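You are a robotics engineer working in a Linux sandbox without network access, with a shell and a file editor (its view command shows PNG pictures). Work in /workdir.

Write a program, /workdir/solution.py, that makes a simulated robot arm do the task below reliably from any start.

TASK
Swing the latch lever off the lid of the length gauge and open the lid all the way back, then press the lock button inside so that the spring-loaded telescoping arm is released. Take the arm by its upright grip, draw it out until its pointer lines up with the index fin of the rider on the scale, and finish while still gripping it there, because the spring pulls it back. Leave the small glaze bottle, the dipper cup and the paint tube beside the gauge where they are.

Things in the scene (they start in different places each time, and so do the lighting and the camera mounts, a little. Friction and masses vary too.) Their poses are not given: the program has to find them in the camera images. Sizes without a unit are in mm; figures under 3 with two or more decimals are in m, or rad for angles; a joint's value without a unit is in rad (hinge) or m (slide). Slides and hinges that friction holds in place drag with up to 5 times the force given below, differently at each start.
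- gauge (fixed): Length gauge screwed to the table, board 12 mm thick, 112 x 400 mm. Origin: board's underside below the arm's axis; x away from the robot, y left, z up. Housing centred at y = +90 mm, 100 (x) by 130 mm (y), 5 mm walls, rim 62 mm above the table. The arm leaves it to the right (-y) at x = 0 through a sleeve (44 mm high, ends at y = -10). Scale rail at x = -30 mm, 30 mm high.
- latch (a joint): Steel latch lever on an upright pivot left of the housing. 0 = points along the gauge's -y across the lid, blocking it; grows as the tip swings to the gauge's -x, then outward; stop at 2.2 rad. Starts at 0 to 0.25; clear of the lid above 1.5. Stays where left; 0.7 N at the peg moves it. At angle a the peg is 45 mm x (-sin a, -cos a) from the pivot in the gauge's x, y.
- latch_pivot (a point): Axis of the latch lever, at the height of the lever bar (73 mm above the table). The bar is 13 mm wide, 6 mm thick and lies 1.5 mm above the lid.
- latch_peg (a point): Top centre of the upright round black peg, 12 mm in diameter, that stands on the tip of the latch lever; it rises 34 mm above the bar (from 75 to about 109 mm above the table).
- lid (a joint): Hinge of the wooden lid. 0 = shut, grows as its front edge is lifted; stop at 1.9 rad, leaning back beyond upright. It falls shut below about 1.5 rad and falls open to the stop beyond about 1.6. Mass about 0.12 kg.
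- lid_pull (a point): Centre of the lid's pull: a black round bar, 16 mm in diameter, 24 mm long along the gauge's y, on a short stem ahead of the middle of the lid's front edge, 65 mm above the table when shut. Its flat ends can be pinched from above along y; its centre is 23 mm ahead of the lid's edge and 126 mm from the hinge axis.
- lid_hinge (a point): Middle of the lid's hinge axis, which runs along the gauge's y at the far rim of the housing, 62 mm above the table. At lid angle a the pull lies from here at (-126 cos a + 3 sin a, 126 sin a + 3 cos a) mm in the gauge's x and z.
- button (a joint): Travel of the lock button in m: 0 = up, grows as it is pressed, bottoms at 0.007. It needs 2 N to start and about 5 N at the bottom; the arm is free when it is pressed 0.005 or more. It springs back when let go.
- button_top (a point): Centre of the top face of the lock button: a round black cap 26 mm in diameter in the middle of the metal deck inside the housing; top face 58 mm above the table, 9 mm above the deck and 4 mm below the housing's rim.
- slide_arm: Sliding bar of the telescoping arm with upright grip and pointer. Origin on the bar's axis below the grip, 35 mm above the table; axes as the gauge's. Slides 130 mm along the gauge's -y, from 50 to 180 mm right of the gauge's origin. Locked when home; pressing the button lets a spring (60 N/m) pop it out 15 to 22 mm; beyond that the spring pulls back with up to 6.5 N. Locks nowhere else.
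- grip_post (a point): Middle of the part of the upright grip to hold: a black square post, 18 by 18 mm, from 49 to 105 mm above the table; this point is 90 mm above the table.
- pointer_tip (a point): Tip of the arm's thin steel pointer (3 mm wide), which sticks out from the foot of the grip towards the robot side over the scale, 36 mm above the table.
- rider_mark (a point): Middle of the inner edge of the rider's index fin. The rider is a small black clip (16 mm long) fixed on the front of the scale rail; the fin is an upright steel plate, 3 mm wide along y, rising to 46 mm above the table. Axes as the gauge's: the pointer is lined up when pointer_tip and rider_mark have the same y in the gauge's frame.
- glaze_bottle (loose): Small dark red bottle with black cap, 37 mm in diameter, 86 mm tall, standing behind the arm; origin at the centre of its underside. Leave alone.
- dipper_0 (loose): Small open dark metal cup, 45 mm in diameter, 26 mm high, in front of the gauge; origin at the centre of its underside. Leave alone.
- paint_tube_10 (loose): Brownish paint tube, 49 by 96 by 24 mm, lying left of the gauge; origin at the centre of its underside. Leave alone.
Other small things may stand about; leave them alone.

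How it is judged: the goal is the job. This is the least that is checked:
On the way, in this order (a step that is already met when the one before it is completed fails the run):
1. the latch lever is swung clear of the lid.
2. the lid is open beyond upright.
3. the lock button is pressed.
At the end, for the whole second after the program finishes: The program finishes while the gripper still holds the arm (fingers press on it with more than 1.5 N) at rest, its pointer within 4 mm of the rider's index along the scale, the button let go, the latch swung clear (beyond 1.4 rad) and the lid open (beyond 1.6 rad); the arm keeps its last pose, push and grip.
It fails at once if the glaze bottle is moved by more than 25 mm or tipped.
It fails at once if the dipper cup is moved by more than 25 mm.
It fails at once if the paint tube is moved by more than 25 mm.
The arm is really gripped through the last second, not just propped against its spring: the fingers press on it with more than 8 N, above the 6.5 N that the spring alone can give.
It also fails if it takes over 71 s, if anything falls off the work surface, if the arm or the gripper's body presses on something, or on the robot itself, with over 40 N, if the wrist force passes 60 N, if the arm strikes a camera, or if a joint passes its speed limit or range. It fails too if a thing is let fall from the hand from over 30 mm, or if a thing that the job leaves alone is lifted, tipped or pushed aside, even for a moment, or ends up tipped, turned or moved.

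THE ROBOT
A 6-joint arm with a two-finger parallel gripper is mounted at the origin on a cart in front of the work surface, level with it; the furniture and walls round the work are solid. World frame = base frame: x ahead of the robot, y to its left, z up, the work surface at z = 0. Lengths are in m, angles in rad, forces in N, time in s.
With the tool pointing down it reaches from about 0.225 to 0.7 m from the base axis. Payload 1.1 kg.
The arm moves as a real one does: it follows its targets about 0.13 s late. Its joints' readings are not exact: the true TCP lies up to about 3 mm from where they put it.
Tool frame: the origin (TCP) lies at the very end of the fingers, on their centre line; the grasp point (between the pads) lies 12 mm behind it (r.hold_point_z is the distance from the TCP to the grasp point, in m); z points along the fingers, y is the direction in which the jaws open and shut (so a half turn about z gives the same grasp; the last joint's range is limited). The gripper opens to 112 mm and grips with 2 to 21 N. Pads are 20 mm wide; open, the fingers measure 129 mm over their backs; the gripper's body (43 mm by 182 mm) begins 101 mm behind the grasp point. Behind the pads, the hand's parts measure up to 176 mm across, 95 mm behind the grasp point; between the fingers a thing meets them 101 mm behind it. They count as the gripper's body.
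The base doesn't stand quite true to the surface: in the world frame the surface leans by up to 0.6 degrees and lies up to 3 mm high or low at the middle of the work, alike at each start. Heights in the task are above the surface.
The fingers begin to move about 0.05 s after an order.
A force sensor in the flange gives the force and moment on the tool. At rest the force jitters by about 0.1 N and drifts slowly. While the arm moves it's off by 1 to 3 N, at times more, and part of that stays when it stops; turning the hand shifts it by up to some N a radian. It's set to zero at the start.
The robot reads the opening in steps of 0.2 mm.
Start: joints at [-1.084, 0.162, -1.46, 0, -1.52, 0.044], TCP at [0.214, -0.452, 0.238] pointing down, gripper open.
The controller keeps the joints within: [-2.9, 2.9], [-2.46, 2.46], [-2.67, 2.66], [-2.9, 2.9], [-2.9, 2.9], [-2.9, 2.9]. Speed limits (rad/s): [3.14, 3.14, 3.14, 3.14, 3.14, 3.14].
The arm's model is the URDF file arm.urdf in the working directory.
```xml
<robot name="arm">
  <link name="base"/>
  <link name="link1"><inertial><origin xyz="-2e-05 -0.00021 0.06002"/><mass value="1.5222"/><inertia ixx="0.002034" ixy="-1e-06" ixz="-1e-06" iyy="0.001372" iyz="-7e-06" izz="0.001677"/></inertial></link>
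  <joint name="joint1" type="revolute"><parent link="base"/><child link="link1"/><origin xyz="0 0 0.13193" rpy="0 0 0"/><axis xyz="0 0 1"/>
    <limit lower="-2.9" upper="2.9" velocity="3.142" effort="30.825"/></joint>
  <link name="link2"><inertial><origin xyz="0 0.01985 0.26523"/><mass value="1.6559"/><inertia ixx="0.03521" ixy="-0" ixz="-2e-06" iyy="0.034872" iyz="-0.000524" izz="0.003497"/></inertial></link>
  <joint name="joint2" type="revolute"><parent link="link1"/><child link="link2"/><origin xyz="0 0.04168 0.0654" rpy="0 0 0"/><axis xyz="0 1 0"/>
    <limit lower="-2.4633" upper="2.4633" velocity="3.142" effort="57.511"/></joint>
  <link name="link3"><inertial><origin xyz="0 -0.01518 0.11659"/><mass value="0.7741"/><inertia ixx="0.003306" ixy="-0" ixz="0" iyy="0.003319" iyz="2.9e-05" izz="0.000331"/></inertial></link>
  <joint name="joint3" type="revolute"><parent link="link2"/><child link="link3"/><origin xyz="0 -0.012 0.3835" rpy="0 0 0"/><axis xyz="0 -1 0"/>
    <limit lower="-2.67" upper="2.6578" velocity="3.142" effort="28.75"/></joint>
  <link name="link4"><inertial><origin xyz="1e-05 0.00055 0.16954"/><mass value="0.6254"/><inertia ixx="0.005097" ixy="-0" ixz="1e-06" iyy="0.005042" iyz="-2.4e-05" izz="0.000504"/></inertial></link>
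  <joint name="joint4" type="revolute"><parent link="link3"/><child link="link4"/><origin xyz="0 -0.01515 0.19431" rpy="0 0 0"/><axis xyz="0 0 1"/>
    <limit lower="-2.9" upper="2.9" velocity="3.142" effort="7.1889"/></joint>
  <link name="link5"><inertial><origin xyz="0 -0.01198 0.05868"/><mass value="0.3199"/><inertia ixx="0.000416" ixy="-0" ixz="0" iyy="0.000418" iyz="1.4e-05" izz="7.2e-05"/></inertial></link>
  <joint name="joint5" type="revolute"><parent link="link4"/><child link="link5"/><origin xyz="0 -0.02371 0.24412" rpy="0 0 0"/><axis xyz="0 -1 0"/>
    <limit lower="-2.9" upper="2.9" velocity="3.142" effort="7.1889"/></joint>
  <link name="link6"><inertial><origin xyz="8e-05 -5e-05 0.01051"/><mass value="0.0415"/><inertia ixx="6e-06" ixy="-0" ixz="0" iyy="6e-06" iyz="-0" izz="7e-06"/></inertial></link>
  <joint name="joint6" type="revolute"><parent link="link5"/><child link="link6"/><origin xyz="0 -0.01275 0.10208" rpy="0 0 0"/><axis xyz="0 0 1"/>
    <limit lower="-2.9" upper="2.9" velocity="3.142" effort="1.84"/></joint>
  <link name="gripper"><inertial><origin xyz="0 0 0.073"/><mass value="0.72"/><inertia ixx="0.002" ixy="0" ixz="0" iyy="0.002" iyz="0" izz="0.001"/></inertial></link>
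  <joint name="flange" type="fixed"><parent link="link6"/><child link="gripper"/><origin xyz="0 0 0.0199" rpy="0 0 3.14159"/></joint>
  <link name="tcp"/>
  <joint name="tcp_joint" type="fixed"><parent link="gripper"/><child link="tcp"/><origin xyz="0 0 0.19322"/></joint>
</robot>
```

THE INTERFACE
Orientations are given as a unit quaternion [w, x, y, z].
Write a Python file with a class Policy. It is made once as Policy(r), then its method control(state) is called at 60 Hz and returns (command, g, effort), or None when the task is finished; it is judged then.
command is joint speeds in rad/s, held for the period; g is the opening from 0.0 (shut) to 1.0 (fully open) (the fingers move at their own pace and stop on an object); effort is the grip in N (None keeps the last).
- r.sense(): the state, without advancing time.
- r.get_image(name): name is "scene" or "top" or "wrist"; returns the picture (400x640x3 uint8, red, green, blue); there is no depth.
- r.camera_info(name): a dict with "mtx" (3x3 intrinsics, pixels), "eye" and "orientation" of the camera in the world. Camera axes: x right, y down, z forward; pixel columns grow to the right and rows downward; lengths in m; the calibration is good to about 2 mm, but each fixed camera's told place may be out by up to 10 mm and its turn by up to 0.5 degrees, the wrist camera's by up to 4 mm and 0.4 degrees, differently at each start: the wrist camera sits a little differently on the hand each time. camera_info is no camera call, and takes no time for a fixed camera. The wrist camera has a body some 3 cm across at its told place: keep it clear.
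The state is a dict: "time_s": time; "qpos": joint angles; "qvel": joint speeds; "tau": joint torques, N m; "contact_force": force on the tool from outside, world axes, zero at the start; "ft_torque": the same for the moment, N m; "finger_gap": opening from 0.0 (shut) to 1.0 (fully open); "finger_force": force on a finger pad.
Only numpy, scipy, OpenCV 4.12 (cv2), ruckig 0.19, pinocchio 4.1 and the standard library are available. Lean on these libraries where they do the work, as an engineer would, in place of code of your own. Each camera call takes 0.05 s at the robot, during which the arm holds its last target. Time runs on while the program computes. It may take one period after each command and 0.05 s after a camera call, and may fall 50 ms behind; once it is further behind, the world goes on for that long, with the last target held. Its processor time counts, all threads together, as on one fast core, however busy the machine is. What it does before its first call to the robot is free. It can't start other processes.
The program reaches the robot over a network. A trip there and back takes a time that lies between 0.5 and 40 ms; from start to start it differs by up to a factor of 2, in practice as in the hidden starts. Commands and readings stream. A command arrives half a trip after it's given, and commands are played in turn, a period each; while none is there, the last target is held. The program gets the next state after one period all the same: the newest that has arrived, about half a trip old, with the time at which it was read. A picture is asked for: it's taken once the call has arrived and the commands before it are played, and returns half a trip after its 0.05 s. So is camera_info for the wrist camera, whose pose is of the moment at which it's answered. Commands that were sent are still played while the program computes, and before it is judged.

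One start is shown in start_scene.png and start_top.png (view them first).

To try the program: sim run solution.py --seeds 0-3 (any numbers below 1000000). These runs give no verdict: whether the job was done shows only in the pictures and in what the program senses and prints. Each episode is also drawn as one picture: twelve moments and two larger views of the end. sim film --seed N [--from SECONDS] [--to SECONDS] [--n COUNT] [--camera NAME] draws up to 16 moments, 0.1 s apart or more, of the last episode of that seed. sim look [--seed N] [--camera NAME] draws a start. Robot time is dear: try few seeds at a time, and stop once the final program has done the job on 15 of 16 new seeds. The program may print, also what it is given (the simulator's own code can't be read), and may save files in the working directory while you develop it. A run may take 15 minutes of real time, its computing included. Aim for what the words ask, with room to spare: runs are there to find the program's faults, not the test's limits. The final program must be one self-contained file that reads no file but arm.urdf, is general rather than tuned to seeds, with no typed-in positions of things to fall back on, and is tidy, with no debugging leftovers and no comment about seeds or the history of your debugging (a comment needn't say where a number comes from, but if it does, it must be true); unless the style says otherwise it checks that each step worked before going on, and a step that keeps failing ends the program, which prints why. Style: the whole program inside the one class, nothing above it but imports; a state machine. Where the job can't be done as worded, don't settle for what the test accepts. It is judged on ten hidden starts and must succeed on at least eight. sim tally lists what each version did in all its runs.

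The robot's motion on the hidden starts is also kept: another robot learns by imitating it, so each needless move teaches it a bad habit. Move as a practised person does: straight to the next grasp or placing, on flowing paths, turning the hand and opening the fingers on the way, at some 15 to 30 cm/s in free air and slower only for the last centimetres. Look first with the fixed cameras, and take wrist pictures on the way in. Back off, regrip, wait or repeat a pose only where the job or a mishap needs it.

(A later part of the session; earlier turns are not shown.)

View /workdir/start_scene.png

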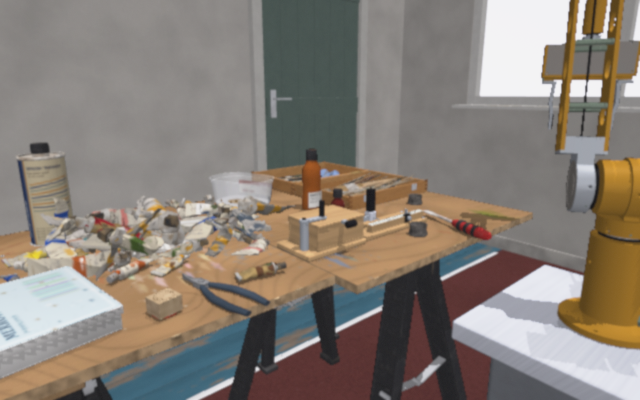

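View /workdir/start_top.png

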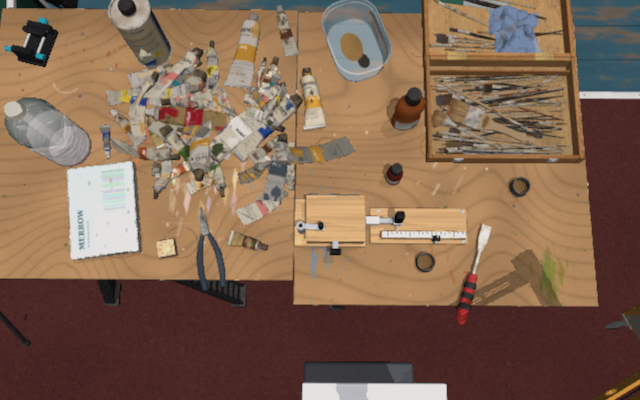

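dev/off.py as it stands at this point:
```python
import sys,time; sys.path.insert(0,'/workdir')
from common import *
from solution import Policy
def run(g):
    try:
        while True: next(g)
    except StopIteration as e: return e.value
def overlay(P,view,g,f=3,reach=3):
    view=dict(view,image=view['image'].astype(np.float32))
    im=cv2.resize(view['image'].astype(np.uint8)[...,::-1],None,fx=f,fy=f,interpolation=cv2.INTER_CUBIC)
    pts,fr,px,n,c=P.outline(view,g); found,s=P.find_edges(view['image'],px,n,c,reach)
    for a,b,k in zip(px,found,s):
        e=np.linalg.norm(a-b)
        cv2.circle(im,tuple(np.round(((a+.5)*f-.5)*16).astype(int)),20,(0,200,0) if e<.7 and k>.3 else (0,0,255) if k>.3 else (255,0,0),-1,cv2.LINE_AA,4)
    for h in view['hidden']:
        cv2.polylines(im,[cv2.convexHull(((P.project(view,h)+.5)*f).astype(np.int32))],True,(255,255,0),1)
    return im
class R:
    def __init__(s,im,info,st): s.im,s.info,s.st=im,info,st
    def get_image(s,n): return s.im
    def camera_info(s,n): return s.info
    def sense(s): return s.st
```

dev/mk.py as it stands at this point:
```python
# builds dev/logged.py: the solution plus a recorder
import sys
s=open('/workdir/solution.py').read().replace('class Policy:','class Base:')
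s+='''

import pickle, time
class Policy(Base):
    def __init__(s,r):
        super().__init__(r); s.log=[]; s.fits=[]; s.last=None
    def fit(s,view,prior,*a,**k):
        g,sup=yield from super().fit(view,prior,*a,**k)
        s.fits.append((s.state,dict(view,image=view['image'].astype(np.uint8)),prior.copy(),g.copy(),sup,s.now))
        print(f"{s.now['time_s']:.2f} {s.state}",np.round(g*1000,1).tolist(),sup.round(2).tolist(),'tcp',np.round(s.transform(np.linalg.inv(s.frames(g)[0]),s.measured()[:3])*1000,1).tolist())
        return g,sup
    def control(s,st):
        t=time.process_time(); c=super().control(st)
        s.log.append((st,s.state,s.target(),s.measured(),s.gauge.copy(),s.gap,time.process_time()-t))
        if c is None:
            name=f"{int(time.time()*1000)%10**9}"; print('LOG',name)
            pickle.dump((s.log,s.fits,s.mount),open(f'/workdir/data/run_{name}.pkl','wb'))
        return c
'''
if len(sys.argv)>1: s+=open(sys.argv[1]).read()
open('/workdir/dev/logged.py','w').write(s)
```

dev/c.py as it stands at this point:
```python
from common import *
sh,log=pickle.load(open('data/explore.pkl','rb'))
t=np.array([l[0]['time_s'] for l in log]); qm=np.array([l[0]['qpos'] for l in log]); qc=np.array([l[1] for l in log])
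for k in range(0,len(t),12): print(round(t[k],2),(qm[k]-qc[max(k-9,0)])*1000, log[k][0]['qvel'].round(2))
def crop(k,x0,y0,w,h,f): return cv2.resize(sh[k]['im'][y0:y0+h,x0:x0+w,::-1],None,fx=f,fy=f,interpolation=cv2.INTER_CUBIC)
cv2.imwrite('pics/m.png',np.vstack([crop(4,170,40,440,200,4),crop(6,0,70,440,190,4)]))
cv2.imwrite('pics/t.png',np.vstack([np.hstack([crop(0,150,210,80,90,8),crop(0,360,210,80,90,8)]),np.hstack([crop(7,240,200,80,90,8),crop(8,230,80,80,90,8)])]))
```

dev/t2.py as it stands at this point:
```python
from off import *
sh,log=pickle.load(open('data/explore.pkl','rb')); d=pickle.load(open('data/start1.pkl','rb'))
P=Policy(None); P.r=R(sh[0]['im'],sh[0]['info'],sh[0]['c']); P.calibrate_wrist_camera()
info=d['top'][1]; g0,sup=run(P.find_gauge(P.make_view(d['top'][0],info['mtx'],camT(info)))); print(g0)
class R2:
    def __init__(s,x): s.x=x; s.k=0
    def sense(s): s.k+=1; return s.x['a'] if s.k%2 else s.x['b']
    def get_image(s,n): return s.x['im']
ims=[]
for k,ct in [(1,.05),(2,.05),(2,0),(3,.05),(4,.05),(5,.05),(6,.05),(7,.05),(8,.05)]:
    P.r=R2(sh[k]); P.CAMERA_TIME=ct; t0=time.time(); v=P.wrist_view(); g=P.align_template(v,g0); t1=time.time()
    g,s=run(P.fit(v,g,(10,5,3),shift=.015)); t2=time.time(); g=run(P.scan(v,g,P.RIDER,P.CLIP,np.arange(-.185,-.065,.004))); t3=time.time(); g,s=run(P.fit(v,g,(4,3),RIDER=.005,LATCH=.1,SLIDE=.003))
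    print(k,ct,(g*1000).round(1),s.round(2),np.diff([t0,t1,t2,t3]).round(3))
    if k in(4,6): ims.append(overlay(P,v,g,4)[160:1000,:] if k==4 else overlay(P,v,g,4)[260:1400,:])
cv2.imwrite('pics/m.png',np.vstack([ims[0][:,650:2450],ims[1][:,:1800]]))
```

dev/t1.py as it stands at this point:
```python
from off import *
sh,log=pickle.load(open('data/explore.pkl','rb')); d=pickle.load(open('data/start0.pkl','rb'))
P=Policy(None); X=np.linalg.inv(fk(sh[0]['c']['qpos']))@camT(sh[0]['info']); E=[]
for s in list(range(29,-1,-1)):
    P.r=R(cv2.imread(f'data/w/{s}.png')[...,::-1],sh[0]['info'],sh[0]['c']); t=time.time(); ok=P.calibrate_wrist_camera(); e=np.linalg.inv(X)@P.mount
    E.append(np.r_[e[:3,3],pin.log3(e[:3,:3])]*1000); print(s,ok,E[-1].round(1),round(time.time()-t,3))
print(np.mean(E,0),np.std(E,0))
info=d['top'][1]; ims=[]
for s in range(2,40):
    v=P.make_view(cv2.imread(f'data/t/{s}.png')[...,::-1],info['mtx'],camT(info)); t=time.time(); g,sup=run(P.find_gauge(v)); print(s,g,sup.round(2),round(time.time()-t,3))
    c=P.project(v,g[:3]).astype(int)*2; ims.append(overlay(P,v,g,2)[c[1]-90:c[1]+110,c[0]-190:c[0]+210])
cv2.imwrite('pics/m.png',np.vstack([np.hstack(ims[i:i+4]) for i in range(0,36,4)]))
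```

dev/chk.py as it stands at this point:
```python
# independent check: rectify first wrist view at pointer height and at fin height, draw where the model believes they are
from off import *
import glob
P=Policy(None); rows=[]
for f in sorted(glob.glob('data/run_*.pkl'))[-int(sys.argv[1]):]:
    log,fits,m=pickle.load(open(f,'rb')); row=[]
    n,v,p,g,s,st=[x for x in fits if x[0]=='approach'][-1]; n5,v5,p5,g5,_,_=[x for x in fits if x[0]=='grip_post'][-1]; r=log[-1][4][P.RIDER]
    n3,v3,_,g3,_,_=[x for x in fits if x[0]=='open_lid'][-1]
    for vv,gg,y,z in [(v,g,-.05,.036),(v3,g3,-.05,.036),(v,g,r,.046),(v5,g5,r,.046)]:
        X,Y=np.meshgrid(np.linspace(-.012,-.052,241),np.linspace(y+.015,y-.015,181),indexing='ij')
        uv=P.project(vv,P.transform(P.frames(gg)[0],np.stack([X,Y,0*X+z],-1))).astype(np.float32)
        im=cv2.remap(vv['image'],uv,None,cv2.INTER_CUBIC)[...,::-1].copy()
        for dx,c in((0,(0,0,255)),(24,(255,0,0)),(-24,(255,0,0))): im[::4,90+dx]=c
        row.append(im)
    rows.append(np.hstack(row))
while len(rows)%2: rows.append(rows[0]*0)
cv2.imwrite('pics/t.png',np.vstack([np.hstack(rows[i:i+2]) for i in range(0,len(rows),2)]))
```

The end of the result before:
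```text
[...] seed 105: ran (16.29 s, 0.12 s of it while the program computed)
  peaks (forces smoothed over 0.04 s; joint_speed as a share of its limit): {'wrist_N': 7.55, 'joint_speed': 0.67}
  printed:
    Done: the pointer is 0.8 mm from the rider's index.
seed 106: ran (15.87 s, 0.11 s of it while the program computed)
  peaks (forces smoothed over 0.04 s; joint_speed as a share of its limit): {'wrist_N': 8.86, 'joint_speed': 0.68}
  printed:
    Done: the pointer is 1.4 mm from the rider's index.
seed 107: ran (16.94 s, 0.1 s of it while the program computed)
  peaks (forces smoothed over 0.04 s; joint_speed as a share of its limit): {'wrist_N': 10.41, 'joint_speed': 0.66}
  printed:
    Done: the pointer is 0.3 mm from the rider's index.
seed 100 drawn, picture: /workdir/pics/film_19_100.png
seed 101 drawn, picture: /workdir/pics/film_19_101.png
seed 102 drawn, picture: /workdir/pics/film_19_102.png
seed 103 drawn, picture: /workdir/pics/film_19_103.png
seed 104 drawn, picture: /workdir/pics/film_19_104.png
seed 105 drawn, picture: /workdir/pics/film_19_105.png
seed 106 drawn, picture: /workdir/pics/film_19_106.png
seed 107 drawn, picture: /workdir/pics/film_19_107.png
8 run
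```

```bash
cd /workdir; python dev/mk.py; sim run dev/logged.py --seeds 100,106 | tee /tmp/o.txt; python - <<'E'
import sys; sys.path.insert(0,'dev')
from off import *
import re
P=Policy(None); ims=[]
for name in re.findall(r'LOG (\d+)',open('/tmp/o.txt').read()):
    log,fits,m=pickle.load(open(f'data/run_{name}.pkl','rb'))
    a=fits[2]; ims.append(np.hstack([overlay(P,a[1],a[3],3)[:750,700:1600], overlay(P,fits[-1][1],fits[-1][3],3)[300:1050,400:1300]]))
cv2.imwrite('pics/m.png',np.vstack(ims))
E
```

View /workdir/pics/m.png

```text
seed 100: ran (18.76 s, 0.12 s of it while the program computed)
  peaks (forces smoothed over 0.04 s; joint_speed as a share of its limit): {'wrist_N': 11.49, 'joint_speed': 0.68}
  printed:
    0.22 survey [530.0, -51.3, 0.2, 46.6, -0.6, 1.2, 102.0, 0.0, 0.0, -125.0] [0.88, 1.0, 0.88, 0.95, 0.0] tcp [-332.6, -382.9, 236.0]
    2.03 approach [532.3, -33.2, 0.7, 61.3, 1.5, 0.1, 102.0, 0.0, 0.0, -125.0] [0.61, 0.33, 0.46, 0.43, 0.0] tcp [-137.6, -70.6, 167.3]
    2.17 approach [532.2, -33.1, 0.6, 61.5, 2.7, -0.3, 107.2, 0.0, 0.0, -133.0] [0.59, 0.37, 0.48, 0.4, 0.07] tcp [-125.1, -46.9, 160.8]
    Going back to approach: the rider is not seen on the scale.
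    3.60 approach [533.3, -38.4, -3.1, 50.3, 0.2, 2.0, 102.0, 0.0, 0.0, -125.0] [1.0, 0.95, 0.67, 0.9, 0.08] tcp [-74.6, -72.5, 173.0]
    3.73 approach [533.2, -38.3, -3.2, 50.9, -0.6, 2.1, 94.1, 0.0, 0.0, -131.2] [1.0, 0.95, 0.65, 0.9, 0.83] tcp [-74.3, -71.9, 173.3]
    4.74 swing_latch [535.0, -37.0, -1.6, 56.1, 3.5, -3.7, 102.8, 0.0, 0.0, -131.2] [0.9, 0.89, 0.84, 0.0, 0.0] tcp [-26.5, 120.6, 128.7]
    8.32 open_lid [535.1, -38.3, -2.0, 60.5, -3.4, 2.5, 1970.1, 0.0, 0.0, -131.2] [0.94, 0.77, 0.87, 0.98, 0.94] tcp [-74.0, 93.0, 126.1]
    11.72 press_button [531.8, -38.3, -2.0, 51.6, -1.6, 2.0, 1970.1, 1885.7, 0.0, -131.2] [0.98, 1.0, 0.64, 0.91, 0.5] tcp [7.6, 88.3, 168.1]
    14.47 grip_post [533.0, -38.7, -3.1, 51.5, 2.9, -0.4, 1970.1, 1885.7, 17.4, -131.4] [0.99, 0.95, 0.0, 1.0, 0.86] tcp [-2.6, -68.5, 128.0]
    16.42 draw_arm [532.4, -37.4, -3.5, 50.7, 0.6, -0.3, 1970.1, 1885.7, 83.1, -131.4] [0.98, 0.0, 0.0, 0.97, 0.0] tcp [0.7, -133.3, 76.8]
    17.45 draw_arm [532.5, -37.4, -3.5, 50.7, -0.7, -0.4, 1970.1, 1885.7, 81.7, -131.4] [0.99, 0.0, 0.0, 0.97, 0.0] tcp [0.8, -131.7, 76.8]
    Done: the pointer is 0.4 mm from the rider's index.
    LOG 219000497
seed 106: ran (15.87 s, 0.11 s of it while the program computed)
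  peaks (forces smoothed over 0.04 s; joint_speed as a share of its limit): {'wrist_N': 8.86, 'joint_speed': 0.68}
  printed:
    0.20 survey [500.9, -73.0, -0.6, -53.2, -1.7, 2.9, 47.6, 0.0, 0.0, -125.0] [0.97, 0.96, 1.0, 1.0, 0.17] tcp [-264.5, -390.6, 237.7]
    1.99 approach [502.7, -63.8, -3.4, -37.1, 1.5, 8.1, 47.6, 0.0, 0.0, -125.0] [0.98, 0.89, 1.0, 0.98, 0.14] tcp [-106.5, -58.2, 171.4]
    2.12 approach [502.6, -63.7, -3.5, -35.5, 1.1, 8.9, 35.9, 0.0, 0.0, -116.1] [1.0, 0.92, 0.98, 0.98, 0.93] tcp [-97.8, -33.3, 163.7]
    2.88 swing_latch [503.6, -67.4, -2.0, -41.6, 5.7, 1.1, 37.7, 0.0, 0.0, -116.1] [0.67, 0.98, 0.84, 0.0, 0.0] tcp [-26.2, 123.3, 127.6]
    6.52 open_lid [503.9, -67.6, -2.7, -42.0, -1.7, 6.4, 1851.8, 0.0, 0.0, -116.1] [1.0, 0.71, 0.87, 1.0, 1.0] tcp [-74.3, 91.5, 126.5]
    9.89 press_button [504.1, -67.0, -0.9, -47.3, 1.1, 10.2, 1851.8, 1890.7, 0.0, -116.1] [0.96, 0.0, 0.84, 0.97, 0.71] tcp [5.9, 91.4, 167.3]
    12.74 grip_post [502.3, -67.9, -3.1, -45.5, 2.0, 5.7, 1851.8, 1890.7, 17.1, -116.4] [0.95, 0.95, 0.0, 0.83, 1.0] tcp [0.5, -68.7, 128.9]
    14.57 draw_arm [501.8, -67.0, -2.9, -46.0, 0.8, 5.9, 1851.8, 1890.7, 67.8, -116.4] [0.99, 0.0, 0.0, 0.94, 0.0] tcp [0.7, -117.7, 76.6]
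    Done: the pointer is 1.4 mm from the rider's index.
    LOG 218999846
seed 100 drawn, picture: /workdir/pics/film_21_100.png
seed 106 drawn, picture: /workdir/pics/film_21_106.png
2 run
```

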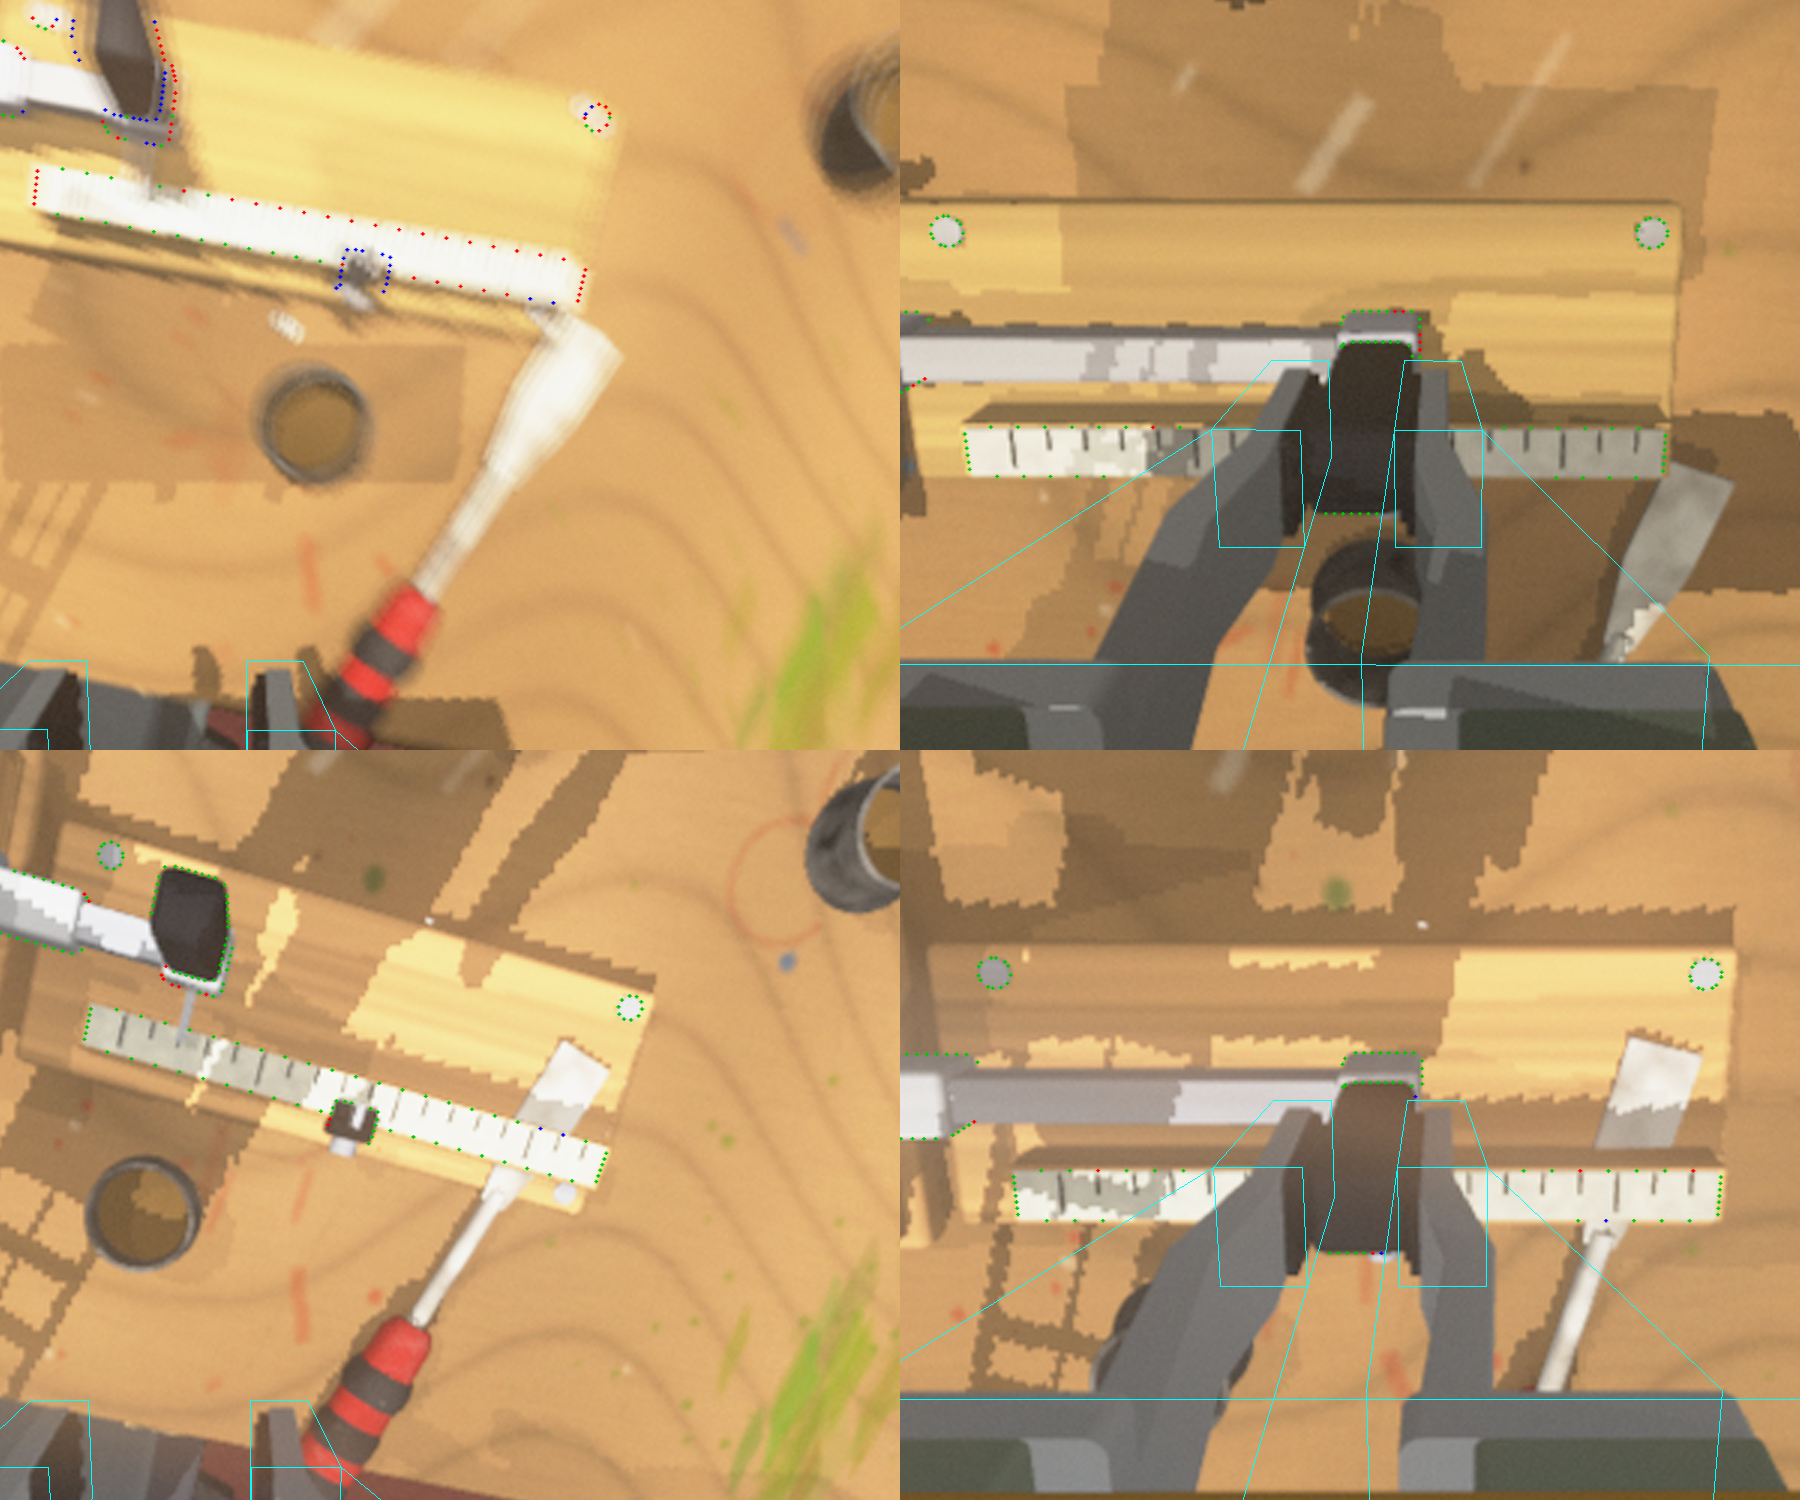

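```bash
cd /workdir; for s in $(seq 100 107) $(seq 40 73); do f=$(sim look --seed $s --camera top | awk '{print $2}'); mv $f data/t/$s.png; done
cat > dev/t3.py <<'E'
from off import *
import glob
P=Policy(None); info=pickle.load(open('data/start1.pkl','rb'))['top'][1]; ims=[]; out=[]
def rider(v,g):
    g=run(P.scan(v,g,P.RIDER,P.CLIP,np.arange(-.185,-.065,.003))); return run(P.fit(v,g,(3,2),RIDER=.005,LATCH=.1))
for s in sorted(int(f[7:-4]) for f in glob.glob('data/t/*.png')):
    v=P.make_view(cv2.imread(f'data/t/{s}.png')[...,::-1],info['mtx'],camT(info)); g,s0=run(P.find_gauge(v)); g,sup=rider(v,g); out.append((s,round(g[9]*1000),round(sup[4],2),round(s0[0],2),round(g[3],2)))
    X,Y=np.meshgrid(np.linspace(-.01,-.06,75),np.linspace(-.03,-.22,285),indexing='ij')
    im=cv2.remap(v['image'].astype(np.uint8),P.project(v,P.transform(P.frames(g)[0],np.stack([X,Y,0*X+.032],-1))).astype(np.float32),None,cv2.INTER_CUBIC)[...,::-1].copy()
    im[:18,int((-.03-g[9])*1495)]=(0,0,255); cv2.putText(im,str(s),(2,12),0,.4,(0,0,0)); ims.append(im)
print([tuple(map(float,o)) for o in out]); cv2.imwrite('pics/m.png',np.vstack([np.hstack(ims[i:i+5]) for i in range(0,80,5)]))
for f in sorted(glob.glob('data/run_*.pkl')):
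    log,fits,m=pickle.load(open(f,'rb')); v=dict(fits[0][1]); v['image']=v['image'].astype(np.float32); g,sup=rider(v,fits[0][3]); print(round(g[9]*1000,1),round(log[-1][4][9]*1000,1),sup[4].round(2))
E
python dev/t3.py
```

View /workdir/pics/m.png

```text
[(2.0, -130.0, 0.83, 0.98, -0.01), (3.0, -141.0, 0.83, 0.85, -0.08), (4.0, -145.0, 0.83, 0.93, -0.05), (5.0, -140.0, 0.83, 0.86, -0.16), (6.0, -129.0, 0.67, 0.91, -0.18), (7.0, -117.0, 0.83, 0.93, -0.2), (8.0, -130.0, 0.67, 0.88, -0.06), (9.0, -112.0, 0.67, 0.9, -0.11), (10.0, -132.0, 0.5, 0.89, -0.12), (11.0, -149.0, 0.83, 0.91, -0.28), (12.0, -145.0, 0.67, 0.88, -0.13), (13.0, -113.0, 0.83, 0.91, -0.18), (14.0, -134.0, 0.67, 0.98, -0.01), (15.0, -152.0, 0.67, 0.93, -0.23), (16.0, -126.0, 0.67, 0.91, -0.03), (17.0, -139.0, 0.67, 0.93, -0.09), (18.0, -128.0, 1.0, 0.86, -0.22), (19.0, -142.0, 0.67, 0.88, -0.13), (20.0, -157.0, 0.67, 0.96, -0.09), (21.0, -137.0, 0.67, 0.82, -0.04), (22.0, -106.0, 0.83, 0.84, -0.08), (23.0, -110.0, 0.83, 0.75, -0.22), (24.0, -134.0, 0.67, 0.95, -0.12), (25.0, -150.0, 0.5, 0.76, -0.19), (26.0, -134.0, 0.67, 0.88, -0.1), (27.0, -109.0, 0.67, 0.86, -0.27), (28.0, -147.0, 0.83, 0.96, -0.2), (29.0, -152.0, 0.83, 0.91, -0.11), (30.0, -114.0, 0.67, 0.9, -0.11), (31.0, -125.0, 0.67, 0.98, -0.02), (32.0, -108.0, 0.67, 0.93, -0.18), (33.0, -156.0, 0.83, 0.96, -0.36), (34.0, -144.0, 0.5, 0.91, -0.08), (35.0, -164.0, 0.5, 0.9, 0.02), (36.0, -136.0, 0.67, 0.98, -0.2), (37.0, -139.0, 0.83, 0.86, -0.07), (38.0, -163.0, 0.67, 0.9, -0.18), (39.0, -121.0, 0.67, 0.95, -0.17), (40.0, -115.0, 0.83, 0.93, -0.41), (41.0, -145.0, 0.67, 0.98, -0.02), (42.0, -110.0, 0.67, 0.97, -0.13), (43.0, -140.0, 0.83, 0.91, -0.24), (44.0, -118.0, 0.83, 0.95, 0.04), (45.0, -122.0, 0.67, 1.0, 0.0), (46.0, -161.0, 0.67, 0.93, -0.11), (47.0, -149.0, 0.83, 0.84, -0.22), (48.0, -115.0, 0.83, 0.9, -0.01), (49.0, -163.0, 0.5, 0.95, -0.12), (50.0, -120.0, 0.67, 0.88, -0.15), (51.0, -137.0, 0.83, 0.85, -0.28), (52.0, -130.0, 0.83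, 0.97, -0.02), (53.0, -125.0, 0.83, 0.95, -0.29), (54.0, -137.0, 0.83, 0.88, -0.05), (55.0, -123.0, 0.67, 1.0, -0.07), (56.0, -117.0, 0.83, 0.95, -0.13), (57.0, -155.0, 0.83, 0.97, -0.25), (58.0, -155.0, 0.83, 0.84, -0.22), (59.0, -154.0, 0.67, 0.93, -0.03), (60.0, -135.0, 0.83, 0.98, 0.03), (61.0, -118.0, 0.67, 0.91, -0.13), (62.0, -113.0, 0.83, 0.91, -0.24), (63.0, -135.0, 0.67, 0.88, 0.03), (64.0, -117.0, 1.0, 0.95, -0.22), (65.0, -130.0, 0.67, 1.0, -0.2), (66.0, -116.0, 0.5, 0.91, -0.07), (67.0, -163.0, 0.67, 0.95, -0.25), (68.0, -106.0, 0.83, 0.83, -0.03), (69.0, -118.0, 0.83, 0.86, -0.04), (70.0, -139.0, 0.83, 0.98, 0.14), (71.0, -161.0, 0.33, 0.95, -0.15), (72.0, -130.0, 0.83, 0.86, -0.18), (73.0, -162.0, 0.5, 0.83, 0.11), (100.0, -130.0, 0.5, 0.86, 0.14), (101.0, -109.0, 0.83, 0.88, -0.04), (102.0, -136.0, 0.83, 0.98, -0.21), (103.0, -156.0, 0.67, 0.82, -0.01), (104.0, -125.0, 1.0, 1.0, -0.35), (105.0, -143.0, 0.67, 0.85, -0.02), (106.0, -116.0, 0.83, 0.97, -0.06), (107.0, -160.0, 0.83, 0.97, -0.11)]
-127.1 -127.7 0.5
-142.2 -141.5 0.83
-131.4 -132.7 0.67
-131.8 -131.9 0.83
-159.9 -161.1 0.5
-152.9 -154.8 0.5
-158.0 -158.3 0.83
-158.0 -158.0 0.83
-116.0 -116.4 0.83
-131.4 -131.4 0.5
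```

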